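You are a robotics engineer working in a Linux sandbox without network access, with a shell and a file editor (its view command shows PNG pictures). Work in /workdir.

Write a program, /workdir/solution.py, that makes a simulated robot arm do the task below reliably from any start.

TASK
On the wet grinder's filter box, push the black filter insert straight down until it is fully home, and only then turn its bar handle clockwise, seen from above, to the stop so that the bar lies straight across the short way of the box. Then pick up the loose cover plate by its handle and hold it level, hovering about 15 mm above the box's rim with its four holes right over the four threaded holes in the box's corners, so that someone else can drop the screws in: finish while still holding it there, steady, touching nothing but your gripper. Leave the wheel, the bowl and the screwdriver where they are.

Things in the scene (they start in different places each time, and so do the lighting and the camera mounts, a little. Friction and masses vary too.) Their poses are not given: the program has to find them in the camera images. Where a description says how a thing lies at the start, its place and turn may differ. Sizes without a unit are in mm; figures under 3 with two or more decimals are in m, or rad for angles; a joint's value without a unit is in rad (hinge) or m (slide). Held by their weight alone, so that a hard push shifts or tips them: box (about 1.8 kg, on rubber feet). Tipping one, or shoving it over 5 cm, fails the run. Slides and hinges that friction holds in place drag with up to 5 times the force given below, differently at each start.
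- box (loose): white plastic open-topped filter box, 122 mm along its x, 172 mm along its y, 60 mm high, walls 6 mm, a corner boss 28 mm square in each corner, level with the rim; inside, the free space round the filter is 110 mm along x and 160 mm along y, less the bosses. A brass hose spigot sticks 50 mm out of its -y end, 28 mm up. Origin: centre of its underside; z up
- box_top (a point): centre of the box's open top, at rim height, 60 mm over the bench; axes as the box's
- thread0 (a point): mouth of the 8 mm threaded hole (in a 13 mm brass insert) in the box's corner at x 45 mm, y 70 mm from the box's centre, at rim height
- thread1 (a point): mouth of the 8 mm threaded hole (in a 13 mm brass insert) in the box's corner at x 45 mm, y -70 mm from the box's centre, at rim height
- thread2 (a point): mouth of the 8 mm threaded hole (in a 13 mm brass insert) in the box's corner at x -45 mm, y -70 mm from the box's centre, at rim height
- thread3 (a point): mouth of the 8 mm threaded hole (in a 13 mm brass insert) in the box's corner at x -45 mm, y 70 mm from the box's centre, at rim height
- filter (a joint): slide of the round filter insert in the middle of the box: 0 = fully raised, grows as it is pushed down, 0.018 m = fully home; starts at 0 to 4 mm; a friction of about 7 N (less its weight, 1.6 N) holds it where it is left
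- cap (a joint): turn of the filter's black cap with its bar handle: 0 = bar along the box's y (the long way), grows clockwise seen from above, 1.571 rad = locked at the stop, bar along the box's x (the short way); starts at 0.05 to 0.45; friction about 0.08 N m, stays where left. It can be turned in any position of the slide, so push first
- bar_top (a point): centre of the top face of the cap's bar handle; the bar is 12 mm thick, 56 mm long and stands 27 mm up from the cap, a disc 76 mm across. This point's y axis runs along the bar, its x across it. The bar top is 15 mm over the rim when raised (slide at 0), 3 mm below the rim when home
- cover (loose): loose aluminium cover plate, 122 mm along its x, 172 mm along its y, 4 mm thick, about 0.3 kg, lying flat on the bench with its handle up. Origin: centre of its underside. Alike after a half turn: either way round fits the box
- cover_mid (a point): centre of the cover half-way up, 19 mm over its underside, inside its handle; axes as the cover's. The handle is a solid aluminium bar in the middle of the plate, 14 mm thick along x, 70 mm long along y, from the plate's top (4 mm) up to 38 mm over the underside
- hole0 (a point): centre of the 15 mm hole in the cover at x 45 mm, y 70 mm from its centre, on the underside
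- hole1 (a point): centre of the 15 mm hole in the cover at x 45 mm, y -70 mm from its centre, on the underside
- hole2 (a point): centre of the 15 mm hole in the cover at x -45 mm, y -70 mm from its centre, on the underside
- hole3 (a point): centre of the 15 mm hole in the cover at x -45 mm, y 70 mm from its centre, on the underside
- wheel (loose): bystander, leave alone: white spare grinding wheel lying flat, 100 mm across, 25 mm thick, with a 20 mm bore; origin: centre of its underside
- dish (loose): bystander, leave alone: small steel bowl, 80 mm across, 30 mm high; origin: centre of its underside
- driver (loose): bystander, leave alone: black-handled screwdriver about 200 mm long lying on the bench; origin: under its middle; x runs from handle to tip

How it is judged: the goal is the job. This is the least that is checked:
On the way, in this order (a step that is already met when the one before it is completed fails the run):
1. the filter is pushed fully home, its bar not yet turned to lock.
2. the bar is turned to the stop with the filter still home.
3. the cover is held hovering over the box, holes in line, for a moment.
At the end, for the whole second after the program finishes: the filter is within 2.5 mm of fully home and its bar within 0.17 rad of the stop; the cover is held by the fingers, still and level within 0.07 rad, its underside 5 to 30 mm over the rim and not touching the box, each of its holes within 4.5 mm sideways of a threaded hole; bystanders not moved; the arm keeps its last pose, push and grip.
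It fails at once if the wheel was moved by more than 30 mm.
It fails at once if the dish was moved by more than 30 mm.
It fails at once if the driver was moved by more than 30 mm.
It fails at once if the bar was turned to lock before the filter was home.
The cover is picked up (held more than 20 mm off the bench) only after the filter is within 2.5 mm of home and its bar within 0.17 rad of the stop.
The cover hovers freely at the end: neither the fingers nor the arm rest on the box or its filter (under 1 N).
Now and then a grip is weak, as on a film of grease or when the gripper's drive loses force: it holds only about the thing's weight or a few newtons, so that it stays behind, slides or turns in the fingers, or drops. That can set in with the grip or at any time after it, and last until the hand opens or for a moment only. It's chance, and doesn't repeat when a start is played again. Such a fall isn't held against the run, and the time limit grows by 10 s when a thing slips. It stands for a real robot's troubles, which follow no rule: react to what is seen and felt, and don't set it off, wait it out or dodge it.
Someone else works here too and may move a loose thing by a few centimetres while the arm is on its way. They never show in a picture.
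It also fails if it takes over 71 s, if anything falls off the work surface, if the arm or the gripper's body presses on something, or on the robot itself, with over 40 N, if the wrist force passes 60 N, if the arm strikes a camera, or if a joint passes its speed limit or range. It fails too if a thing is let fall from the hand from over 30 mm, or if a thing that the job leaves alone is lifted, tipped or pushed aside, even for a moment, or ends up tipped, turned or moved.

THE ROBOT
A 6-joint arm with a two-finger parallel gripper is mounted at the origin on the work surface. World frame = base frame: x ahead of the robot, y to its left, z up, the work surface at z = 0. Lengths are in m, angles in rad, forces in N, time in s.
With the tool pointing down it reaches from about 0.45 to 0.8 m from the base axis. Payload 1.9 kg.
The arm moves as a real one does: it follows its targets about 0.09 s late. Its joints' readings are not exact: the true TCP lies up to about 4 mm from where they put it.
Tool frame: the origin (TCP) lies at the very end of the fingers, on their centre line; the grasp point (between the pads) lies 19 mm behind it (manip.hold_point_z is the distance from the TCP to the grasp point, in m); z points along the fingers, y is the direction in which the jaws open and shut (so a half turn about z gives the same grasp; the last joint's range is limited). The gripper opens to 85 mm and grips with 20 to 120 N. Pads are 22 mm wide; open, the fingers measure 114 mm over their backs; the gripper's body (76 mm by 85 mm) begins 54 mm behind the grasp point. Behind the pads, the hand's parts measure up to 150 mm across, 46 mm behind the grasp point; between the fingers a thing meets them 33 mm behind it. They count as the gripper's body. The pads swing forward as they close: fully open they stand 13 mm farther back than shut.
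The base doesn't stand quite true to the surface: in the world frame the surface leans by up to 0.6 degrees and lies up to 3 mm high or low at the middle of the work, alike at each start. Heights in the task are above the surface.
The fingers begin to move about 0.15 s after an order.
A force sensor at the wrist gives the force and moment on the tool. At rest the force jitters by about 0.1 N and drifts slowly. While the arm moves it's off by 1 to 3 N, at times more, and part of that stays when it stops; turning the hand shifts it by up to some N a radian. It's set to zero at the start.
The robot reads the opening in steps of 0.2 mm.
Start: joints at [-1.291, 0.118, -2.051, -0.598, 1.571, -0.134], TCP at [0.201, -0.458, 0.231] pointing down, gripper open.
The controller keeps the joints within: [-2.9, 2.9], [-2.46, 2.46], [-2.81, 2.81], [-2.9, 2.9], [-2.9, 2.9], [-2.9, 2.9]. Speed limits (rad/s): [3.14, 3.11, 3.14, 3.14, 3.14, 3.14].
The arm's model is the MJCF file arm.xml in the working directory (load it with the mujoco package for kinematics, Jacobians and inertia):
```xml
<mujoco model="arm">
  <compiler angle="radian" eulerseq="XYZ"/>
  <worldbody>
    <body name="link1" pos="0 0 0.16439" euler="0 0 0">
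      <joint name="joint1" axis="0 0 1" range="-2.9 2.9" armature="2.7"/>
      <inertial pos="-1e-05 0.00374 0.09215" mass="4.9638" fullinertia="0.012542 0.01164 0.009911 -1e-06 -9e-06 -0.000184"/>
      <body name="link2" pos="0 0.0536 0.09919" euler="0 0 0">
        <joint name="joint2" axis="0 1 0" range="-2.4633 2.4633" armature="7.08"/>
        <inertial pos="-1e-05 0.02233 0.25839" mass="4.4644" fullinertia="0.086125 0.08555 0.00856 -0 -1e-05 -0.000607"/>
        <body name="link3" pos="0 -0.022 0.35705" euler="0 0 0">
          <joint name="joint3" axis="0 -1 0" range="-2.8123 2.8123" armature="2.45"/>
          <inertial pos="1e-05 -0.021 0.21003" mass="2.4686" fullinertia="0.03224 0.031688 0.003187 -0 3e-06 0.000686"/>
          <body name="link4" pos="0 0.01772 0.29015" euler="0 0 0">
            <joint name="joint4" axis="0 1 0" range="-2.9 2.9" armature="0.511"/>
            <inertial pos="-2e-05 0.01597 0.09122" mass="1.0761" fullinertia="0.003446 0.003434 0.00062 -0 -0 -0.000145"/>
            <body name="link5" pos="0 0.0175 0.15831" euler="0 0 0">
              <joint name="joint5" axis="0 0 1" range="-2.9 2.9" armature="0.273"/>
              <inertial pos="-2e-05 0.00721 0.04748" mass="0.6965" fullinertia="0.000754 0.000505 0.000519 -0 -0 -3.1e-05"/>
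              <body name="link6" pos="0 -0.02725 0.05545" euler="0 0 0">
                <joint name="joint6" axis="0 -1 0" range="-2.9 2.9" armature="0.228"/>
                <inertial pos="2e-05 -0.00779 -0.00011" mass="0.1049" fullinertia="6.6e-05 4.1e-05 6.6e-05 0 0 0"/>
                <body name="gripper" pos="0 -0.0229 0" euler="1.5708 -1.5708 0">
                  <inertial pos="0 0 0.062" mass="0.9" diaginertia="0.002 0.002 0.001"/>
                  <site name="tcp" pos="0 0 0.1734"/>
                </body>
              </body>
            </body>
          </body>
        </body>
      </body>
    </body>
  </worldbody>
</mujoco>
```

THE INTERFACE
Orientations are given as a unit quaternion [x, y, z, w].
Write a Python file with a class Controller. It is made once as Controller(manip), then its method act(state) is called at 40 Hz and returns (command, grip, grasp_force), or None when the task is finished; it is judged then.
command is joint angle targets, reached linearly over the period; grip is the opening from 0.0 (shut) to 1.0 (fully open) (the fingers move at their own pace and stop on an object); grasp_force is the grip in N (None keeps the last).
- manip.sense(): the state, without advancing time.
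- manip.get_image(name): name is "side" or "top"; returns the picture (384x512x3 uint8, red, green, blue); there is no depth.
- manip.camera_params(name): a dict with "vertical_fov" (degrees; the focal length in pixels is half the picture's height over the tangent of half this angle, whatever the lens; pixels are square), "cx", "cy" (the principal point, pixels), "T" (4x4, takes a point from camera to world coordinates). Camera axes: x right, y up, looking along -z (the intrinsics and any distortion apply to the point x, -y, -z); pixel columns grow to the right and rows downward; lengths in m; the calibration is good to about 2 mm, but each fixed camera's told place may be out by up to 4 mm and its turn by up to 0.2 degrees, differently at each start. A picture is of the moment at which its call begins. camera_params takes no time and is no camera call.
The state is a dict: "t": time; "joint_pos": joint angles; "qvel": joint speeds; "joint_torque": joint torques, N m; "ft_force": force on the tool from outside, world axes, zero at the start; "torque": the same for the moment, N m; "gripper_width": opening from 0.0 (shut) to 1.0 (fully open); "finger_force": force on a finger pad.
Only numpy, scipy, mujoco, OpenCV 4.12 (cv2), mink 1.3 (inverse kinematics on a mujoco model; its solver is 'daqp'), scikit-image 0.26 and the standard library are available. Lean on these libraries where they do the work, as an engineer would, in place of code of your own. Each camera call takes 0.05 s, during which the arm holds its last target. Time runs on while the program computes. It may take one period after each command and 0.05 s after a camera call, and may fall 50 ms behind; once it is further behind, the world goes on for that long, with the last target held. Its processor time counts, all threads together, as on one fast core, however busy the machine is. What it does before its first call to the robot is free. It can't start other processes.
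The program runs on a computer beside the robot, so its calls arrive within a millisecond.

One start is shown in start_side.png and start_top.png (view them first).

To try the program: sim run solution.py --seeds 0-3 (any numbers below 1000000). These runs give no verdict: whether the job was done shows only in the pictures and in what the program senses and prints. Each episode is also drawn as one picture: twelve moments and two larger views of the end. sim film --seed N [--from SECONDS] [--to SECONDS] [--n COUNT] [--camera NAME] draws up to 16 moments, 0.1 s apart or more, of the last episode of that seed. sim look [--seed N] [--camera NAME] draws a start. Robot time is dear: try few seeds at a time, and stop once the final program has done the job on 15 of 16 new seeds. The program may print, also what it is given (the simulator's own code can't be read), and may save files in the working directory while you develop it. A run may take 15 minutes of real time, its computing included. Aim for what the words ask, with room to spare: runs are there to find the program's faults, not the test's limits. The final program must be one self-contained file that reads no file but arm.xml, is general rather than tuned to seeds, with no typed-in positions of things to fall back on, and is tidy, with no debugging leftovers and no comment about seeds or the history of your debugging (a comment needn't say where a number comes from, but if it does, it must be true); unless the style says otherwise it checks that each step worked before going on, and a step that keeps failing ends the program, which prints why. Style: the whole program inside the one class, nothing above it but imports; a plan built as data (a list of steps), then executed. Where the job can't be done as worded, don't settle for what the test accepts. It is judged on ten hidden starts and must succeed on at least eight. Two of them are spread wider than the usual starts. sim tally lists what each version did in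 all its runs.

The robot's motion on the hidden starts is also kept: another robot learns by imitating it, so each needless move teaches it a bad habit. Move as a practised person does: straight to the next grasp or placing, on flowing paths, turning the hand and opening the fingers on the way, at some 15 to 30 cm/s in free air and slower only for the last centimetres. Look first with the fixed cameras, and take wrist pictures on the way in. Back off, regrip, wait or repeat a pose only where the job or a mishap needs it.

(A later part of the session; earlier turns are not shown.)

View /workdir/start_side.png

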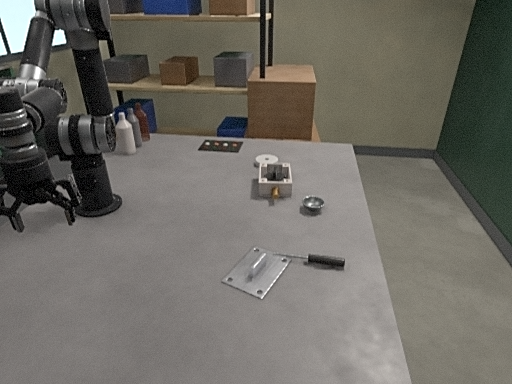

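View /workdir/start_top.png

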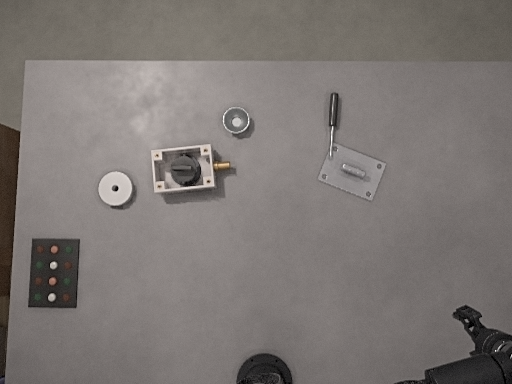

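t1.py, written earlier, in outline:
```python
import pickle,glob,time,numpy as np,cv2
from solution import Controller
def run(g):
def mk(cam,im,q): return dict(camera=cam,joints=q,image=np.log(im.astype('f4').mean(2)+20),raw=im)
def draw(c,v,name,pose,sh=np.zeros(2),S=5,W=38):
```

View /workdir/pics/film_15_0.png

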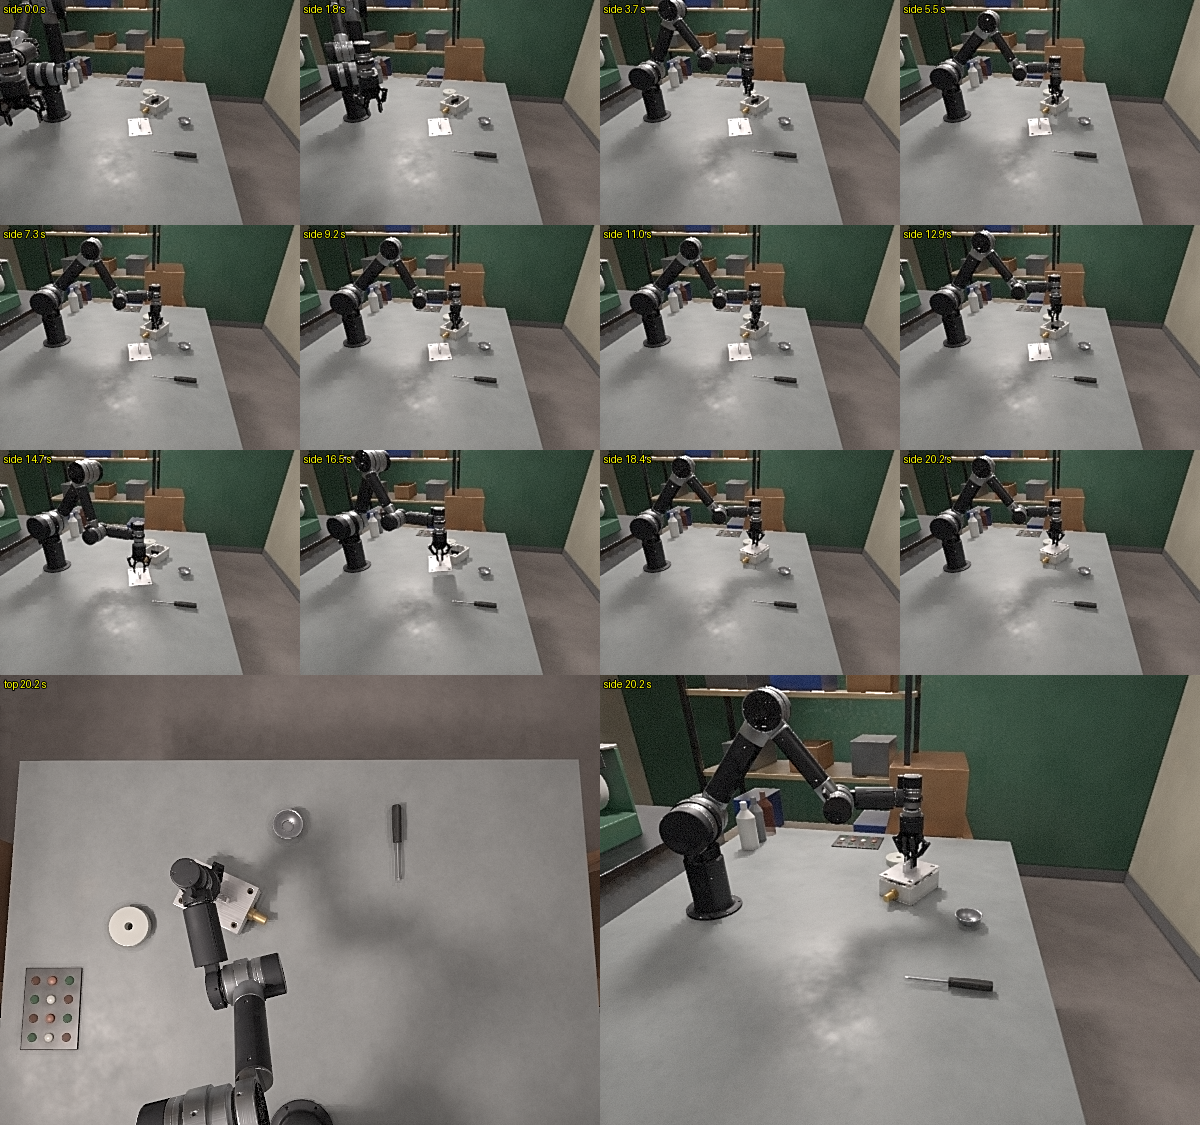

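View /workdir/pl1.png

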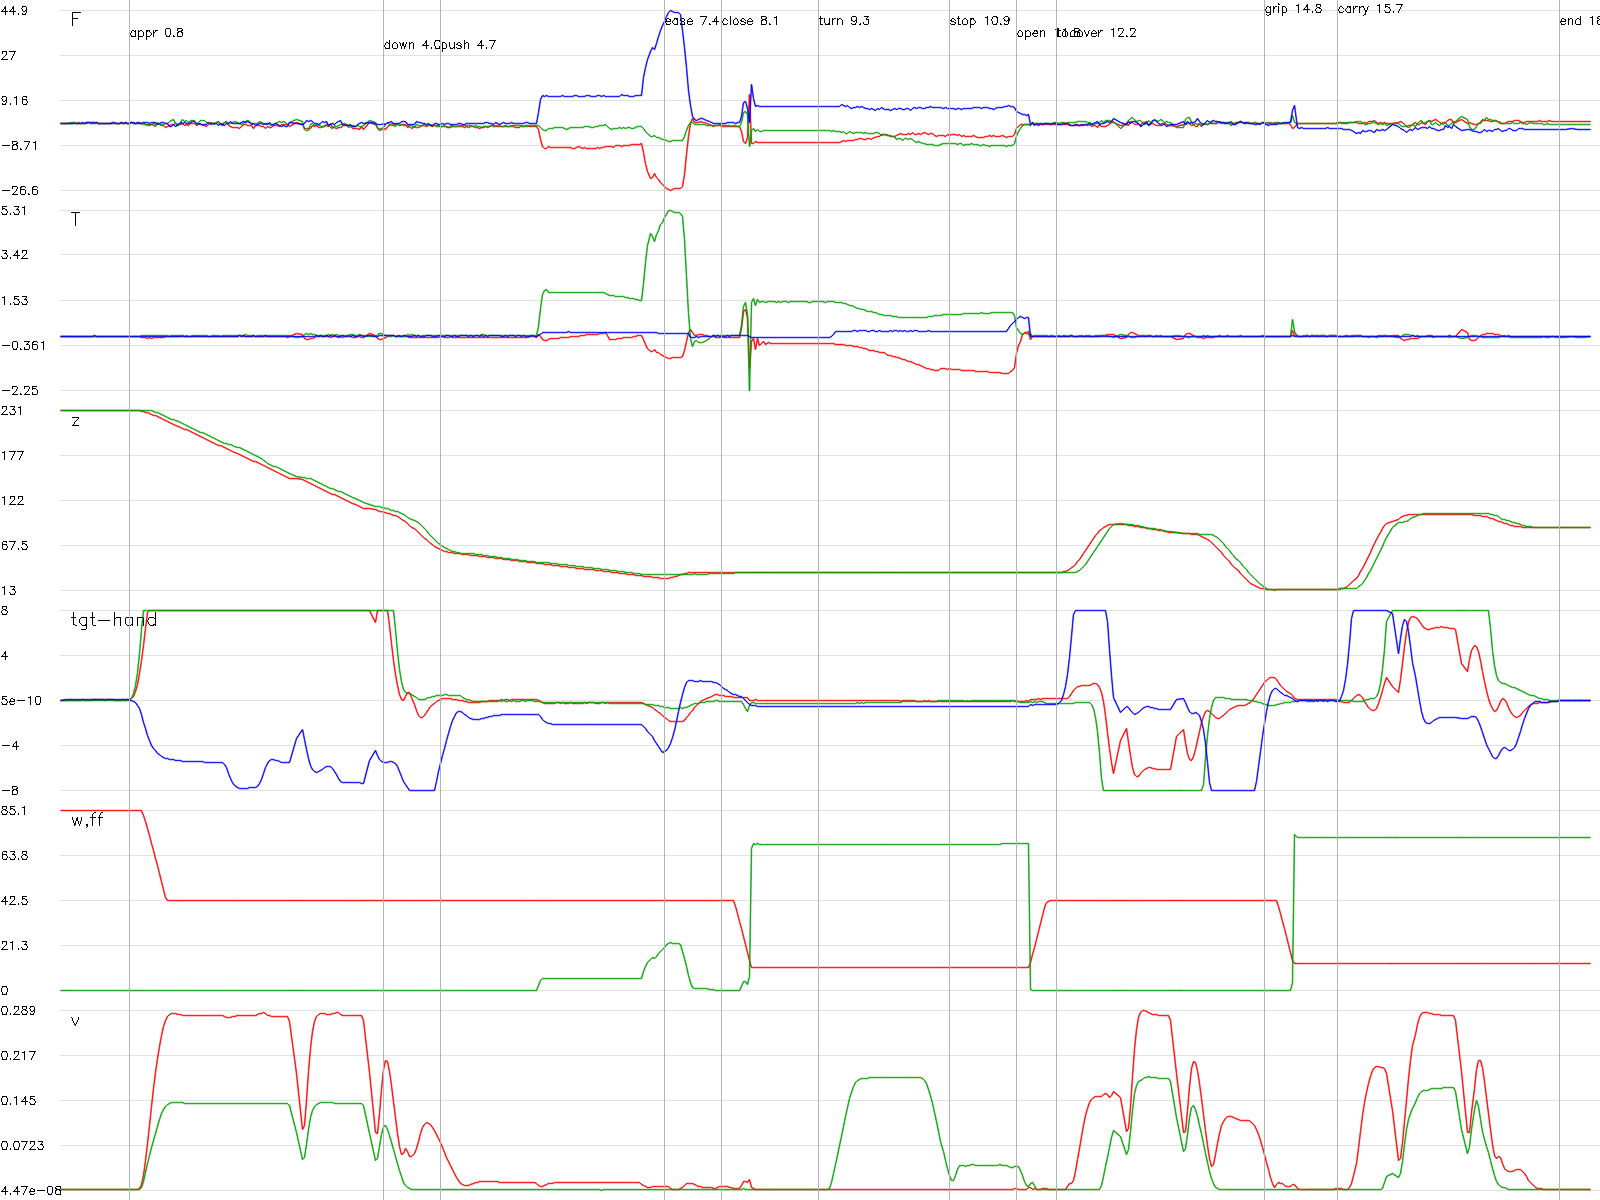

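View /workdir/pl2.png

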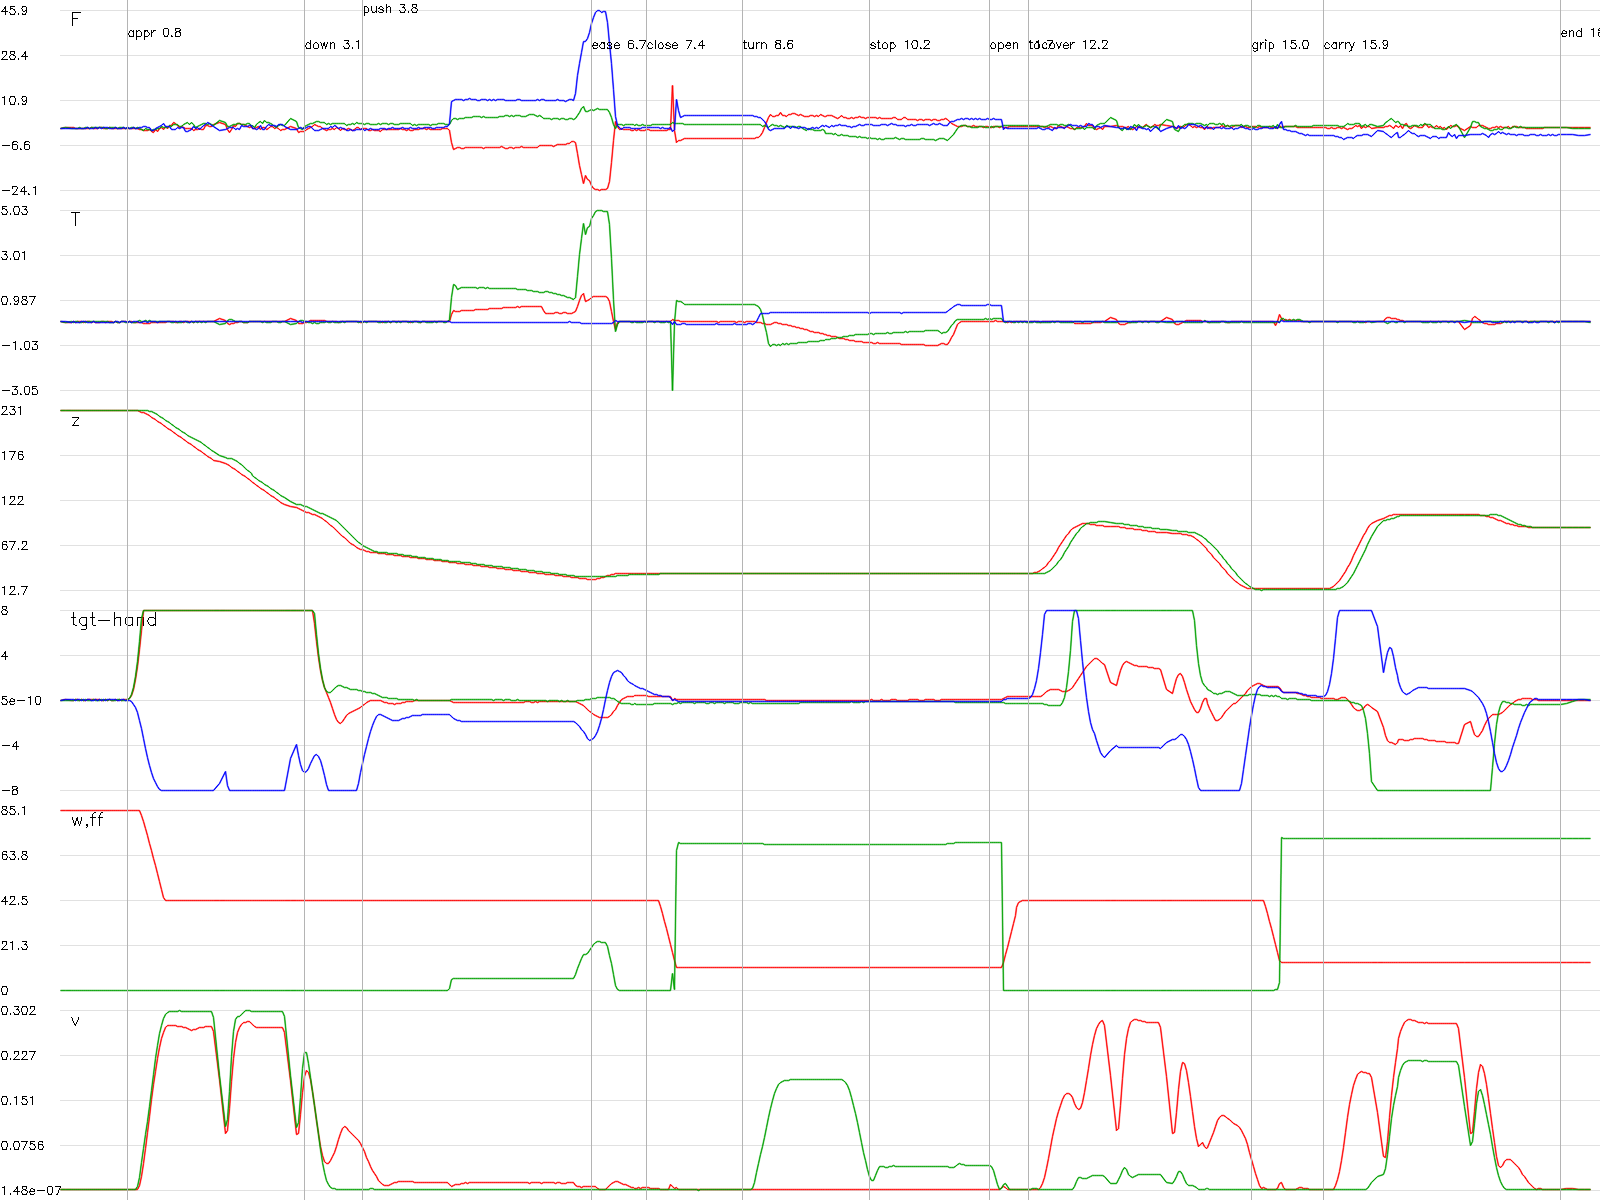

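```bash
cd /workdir; cat > t2.py <<'E'
from t1 import *
fs=sorted(glob.glob('data/e_*'))
d=pickle.load(open(fs[0],'rb'))
for l in d['L']:
    if 12.2<l['t']<13.6 and round(l['t']*40)%4==0: print(round(l['t'],2),l['tag'],l['hand'][:3],np.linalg.norm(l['hand'][:3]-d['things']['cover'][:3]-[0,0,.019]).round(3))
I=[]
for f in fs[1:]:
    d=pickle.load(open(f,'rb'))
    class M: camera_params=staticmethod(lambda n:d['cams'][n])
    c=Controller(M);c.things=d['things'];c.pixel_shift=d['shift']
    L=d['L'];print('box',c.things['box'])
    for l in L:
        if l['tag'] in('push','ease','close') and (l['ft_force'][2]>12 or l['tag']=='close') and round(l['t']*40)%2==0: print(round(l['t'],2),l['tag'],(l['hand'][2]*1e3).round(1),(l['target'][2]*1e3).round(1),l['ft_force'].round(1),round(l['gripper_width']*85,1),l['hand'][4:])
    print('width',L[-1]['gripper_width']*85)
    VV=[[dict(mk(v['camera'],v['raw'],v['joints']),tag=v['tag']) for v in V] for V in d['V']]
    b=run(c._fit('box',VV[-5],c.things['box'],[.01,.01,.001,.1,.001,.001],.1));print('box',b[0],b[2],b[3])
    b=run(c._fit('box',VV[-5],b[0],[.01,.01,.001,.1,.001,.001],.1));print('box',b[0],b[2],b[3]);c.things['box']=b[0]
    I+=[draw(c,v,'box',b[0],0,5,45) for v in VV[-5]]
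    for V in VV[-3:]:
        h=L[-1]['hand']-[0,0,.014,np.pi/2,0,0]
        r=run(c._fit('cover',V,h,[.005,.005,.003,.02,.02,.02],.1));print(h,r[0],r[2],r[3])
    I+=[draw(c,v,'cover',r[0],0,5,45) for v in V]
cv2.imwrite('o.png',np.vstack([np.hstack(I[i:i+4]) for i in range(0,len(I),4)])[...,::-1])
E
python t2.py
```

View /workdir/o.png

```text
12.3 tocover [0.5317 0.1488 0.0457] 0.29
12.4 tocover [0.5313 0.1487 0.0589] 0.292
12.5 tocover [0.5319 0.1487 0.0743] 0.294
12.6 tocover [0.5342 0.144  0.087 ] 0.292
12.7 tocover [0.5391 0.1298 0.0934] 0.279
12.8 tocover [0.5468 0.1068 0.0951] 0.256
13.0 tocover [0.5572 0.0745 0.0942] 0.223
13.1 tocover [0.564  0.0539 0.0931] 0.203
13.2 tocover [0.573  0.027  0.0917] 0.176
13.3 tocover [ 0.5817 -0.      0.0902] 0.15
13.4 tocover [ 0.5903 -0.0268  0.0888] 0.125
13.5 tocover [ 0.599  -0.0534  0.0874] 0.102
box [ 0.5745  0.2062  0.0013 -0.4384  0.001  -0.0001]
7.2 push 32.0 29.4 [-16.1  -3.3  22.1] 42.1 [ 0.0008 -0.0028]
7.25 push 31.8 28.8 [-22.   -5.1  28.3] 42.1 [ 0.001  -0.0036]
7.3 push 31.8 28.2 [-20.1  -5.1  29.4] 42.1 [ 0.0013 -0.0048]
7.35 push 31.7 27.6 [-22.3  -5.9  34.2] 42.1 [ 0.0015 -0.006 ]
7.4 push 31.6 27.0 [-24.3  -6.5  38.7] 42.1 [ 0.0018 -0.0072]
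7.45 ease 31.6 27.1 [-25.8  -7.   42.3] 42.1 [ 0.0021 -0.0084]
7.5 ease 31.5 27.7 [-26.6  -7.2  44.9] 42.1 [ 0.0024 -0.0095]
7.55 ease 31.5 28.8 [-26.   -6.9  44. ] 42.1 [ 0.0024 -0.0097]
7.6 ease 31.5 30.5 [-26.   -7.   43.9] 42.1 [ 0.0024 -0.0097]
7.65 ease 31.6 32.2 [-25.2  -6.8  36.8] 42.1 [ 0.0024 -0.0097]
7.7 ease 31.8 33.3 [-12.6  -3.   22.1] 42.1 [ 0.002 -0.008]
8.15 close 33.0 34.0 [-1.3 -1.  -0. ] 42.1 [-0.0002  0.0009]
8.2 close 33.2 34.0 [-1.3 -1.   0. ] 42.1 [-0.0002  0.0007]
8.25 close 33.4 34.0 [-1.4 -1.3  0.1] 42.1 [-0.0001  0.0005]
8.3 close 33.6 34.0 [-1.3 -1.1 -0. ] 39.6 [-0.0001  0.0004]
8.35 close 33.6 34.0 [-1.6 -1.3  0.3] 32.6 [-0.0001  0.0004]
8.4 close 33.9 34.0 [-7.4  4.2  8.2] 25.1 [0.0005 0.0001]
8.45 close 34.2 34.0 [-5.7  3.2  6. ] 17.7 [ 0.0021 -0.0001]
8.5 close 34.5 34.0 [-8.1 -2.8 15.1] 10.8 [-0.0006 -0.0012]
8.55 close 34.5 34.0 [-7.4 -3.4  6.7] 10.8 [-0.0007 -0.0012]
8.6 close 34.6 34.0 [-7.6 -3.2  6.5] 10.8 [-0.0007 -0.0013]
8.65 close 34.5 34.0 [-7.8 -3.1  6.6] 10.8 [-0.0006 -0.0012]
8.7 close 34.6 34.0 [-7.7 -3.   6.7] 10.8 [-0.0006 -0.0013]
8.75 close 34.6 34.0 [-7.7 -3.   6.6] 10.8 [-0.0006 -0.0012]
8.8 close 34.6 34.0 [-7.7 -3.   6.7] 10.8 [-0.0007 -0.0012]
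8.85 close 34.5 34.0 [-7.7 -3.   6.6] 10.8 [-0.0006 -0.0012]
8.9 close 34.6 34.0 [-7.8 -3.   6.6] 10.8 [-0.0006 -0.0013]
8.95 close 34.6 34.0 [-7.8 -2.9  6.7] 10.8 [-0.0007 -0.0013]
9.0 close 34.6 34.0 [-7.7 -3.   6.6] 10.8 [-0.0006 -0.0012]
9.05 close 34.5 34.0 [-7.7 -3.1  6.6] 10.8 [-0.0006 -0.0013]
9.1 close 34.5 34.0 [-7.7 -2.9  6.7] 10.8 [-0.0006 -0.0012]
9.15 close 34.5 34.0 [-7.7 -3.   6.7] 10.8 [-0.0006 -0.0012]
9.2 close 34.5 34.0 [-7.7 -3.   6.6] 10.8 [-0.0006 -0.0012]
9.25 close 34.6 34.0 [-7.8 -3.   6.7] 10.8 [-0.0006 -0.0012]
9.3 close 34.5 34.0 [-7.7 -3.   6.7] 10.8 [-0.0006 -0.0012]
width 12.656440281030443
box [ 0.5744  0.2079  0.0014 -0.4542  0.001  -0.0001] 0.6049870840580982 [0.0004 0.0005 0.0006 0.0052 0.001  0.001 ]
box [ 0.5744  0.2079  0.0015 -0.454   0.0011 -0.0001] 0.6043844715772682 [0.0004 0.0005 0.0006 0.0052 0.001  0.001 ]
[ 0.5746  0.2063  0.075  -3.58    0.0001 -0.    ] [ 0.574   0.2047  0.0739 -3.5808  0.0171  0.0076] 0.7103069643810802 [0.0008 0.0009 0.0009 0.0112 0.0108 0.0105]
[ 0.5746  0.2063  0.075  -3.58    0.0001 -0.    ] [ 0.5738  0.2047  0.0738 -3.5804  0.0166  0.0075] 0.7066000124530575 [0.0008 0.0009 0.0009 0.0112 0.0107 0.0105]
[ 0.5746  0.2063  0.075  -3.58    0.0001 -0.    ] [ 0.5738  0.2047  0.0738 -3.5804  0.0176  0.0072] 0.707604023308481 [0.0008 0.0009 0.0009 0.0112 0.0108 0.0105]
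box [ 0.5242 -0.0861 -0.0015  0.4046  0.0021  0.0012]
6.5 push 29.4 27.3 [-9.8  4.7 20.6] 42.1 [-0.0006 -0.0022]
6.55 push 29.3 26.7 [-18.1   7.7  29.5] 42.1 [-0.001  -0.0033]
6.6 push 29.2 26.1 [-18.6   6.3  33.5] 42.1 [-0.0014 -0.0043]
6.65 push 29.1 25.5 [-20.4   6.6  37.3] 42.1 [-0.0018 -0.0057]
6.7 ease 29.0 25.6 [-23.4   7.   43.1] 42.1 [-0.0022 -0.007 ]
6.75 ease 29.0 26.2 [-24.1   7.4  45.9] 42.1 [-0.0025 -0.0081]
6.8 ease 29.0 27.3 [-23.9   7.3  45.1] 42.1 [-0.0026 -0.0084]
6.85 ease 29.0 29.0 [-23.8   7.3  45.2] 42.1 [-0.0026 -0.0084]
6.9 ease 29.1 30.7 [-20.9   6.1  33. ] 42.1 [-0.0025 -0.0082]
6.95 ease 29.4 31.8 [-4.8  1.5 15. ] 42.1 [-0.0019 -0.0059]
7.4 close 31.8 32.5 [-0.6  1.1  0.1] 42.1 [0.0003 0.0008]
7.45 close 31.9 32.5 [-0.8  1.3  0.1] 42.1 [0.0002 0.0007]
7.5 close 32.0 32.5 [-0.9  1.4  0.2] 42.1 [0.0002 0.0006]
7.55 close 32.1 32.5 [-0.9  1.3 -0. ] 39.6 [0.0002 0.0006]
7.6 close 32.2 32.5 [-0.8  1.4  0. ] 32.6 [0.0002 0.0006]
7.65 close 32.2 32.5 [-0.7  1.3 -0. ] 25.1 [0.0002 0.0006]
7.7 close 32.5 32.5 [16.6  2.2 -1.2] 17.7 [ 0.0002 -0.0003]
7.75 close 32.6 32.5 [-5.7  1.8 11.1] 10.8 [-0.0001 -0.0001]
7.8 close 32.6 32.5 [-4.8  1.6  4.1] 10.8 [-0.0001 -0.0002]
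7.85 close 32.6 32.5 [-4.2  1.6  4.8] 10.8 [-0.0001 -0.0001]
7.9 close 32.6 32.5 [-4.1  1.5  4.8] 10.8 [-0.     -0.0001]
7.95 close 32.6 32.5 [-4.1  1.4  4.8] 10.8 [-0.     -0.0001]
8.0 close 32.6 32.5 [-4.1  1.5  4.9] 10.8 [-0.     -0.0001]
8.05 close 32.6 32.5 [-4.1  1.5  4.8] 10.8 [-0.     -0.0001]
8.1 close 32.6 32.5 [-4.1  1.4  4.9] 10.8 [-0.     -0.0001]
8.15 close 32.6 32.5 [-4.1  1.5  4.9] 10.8 [-0.     -0.0001]
8.2 close 32.6 32.5 [-4.   1.5  4.8] 10.8 [-0.     -0.0001]
8.25 close 32.6 32.5 [-4.1  1.4  4.8] 10.8 [-0.0001 -0.0001]
8.3 close 32.6 32.5 [-4.1  1.4  4.8] 10.8 [-0.     -0.0001]
8.35 close 32.6 32.5 [-4.1  1.4  4.8] 10.8 [-0.     -0.0001]
8.4 close 32.6 32.5 [-4.   1.5  4.9] 10.8 [-0.     -0.0001]
8.45 close 32.6 32.5 [-4.   1.5  4.8] 10.8 [-0.0001 -0.0001]
8.5 close 32.6 32.5 [-4.   1.5  4.9] 10.8 [-0.     -0.0001]
8.55 close 32.6 32.5 [-4.1  1.5  4.9] 10.8 [-0.     -0.0001]
width 12.842564402810304
box [ 0.523  -0.0827 -0.0007  0.3655  0.0019  0.0012] 0.30192076864872425 [0.0005 0.0006 0.0006 0.0055 0.001  0.001 ]
box [ 0.5214 -0.0806 -0.0008  0.3509  0.0019  0.0013] 0.31397492940401345 [0.0005 0.0006 0.0006 0.0058 0.001  0.001 ]
[ 0.5243 -0.0861  0.075  -2.7372  0.0001 -0.0001] [ 0.5228 -0.0849  0.0764 -2.7355  0.0148 -0.0077] 0.6195289680419173 [0.0006 0.0007 0.0012 0.0075 0.0142 0.0136]
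[ 0.5243 -0.0861  0.075  -2.7372  0.0001 -0.0001] [ 0.5229 -0.0853  0.0764 -2.7367  0.0151 -0.0078] 0.6294786538080178 [0.0006 0.0007 0.0012 0.0074 0.0143 0.0134]
[ 0.5243 -0.0861  0.075  -2.7372  0.0001 -0.0001] [ 0.5229 -0.0854  0.0762 -2.7382  0.0141 -0.0059] 0.5953286446136367 [0.0006 0.0007 0.0013 0.0074 0.0143 0.0142]
```

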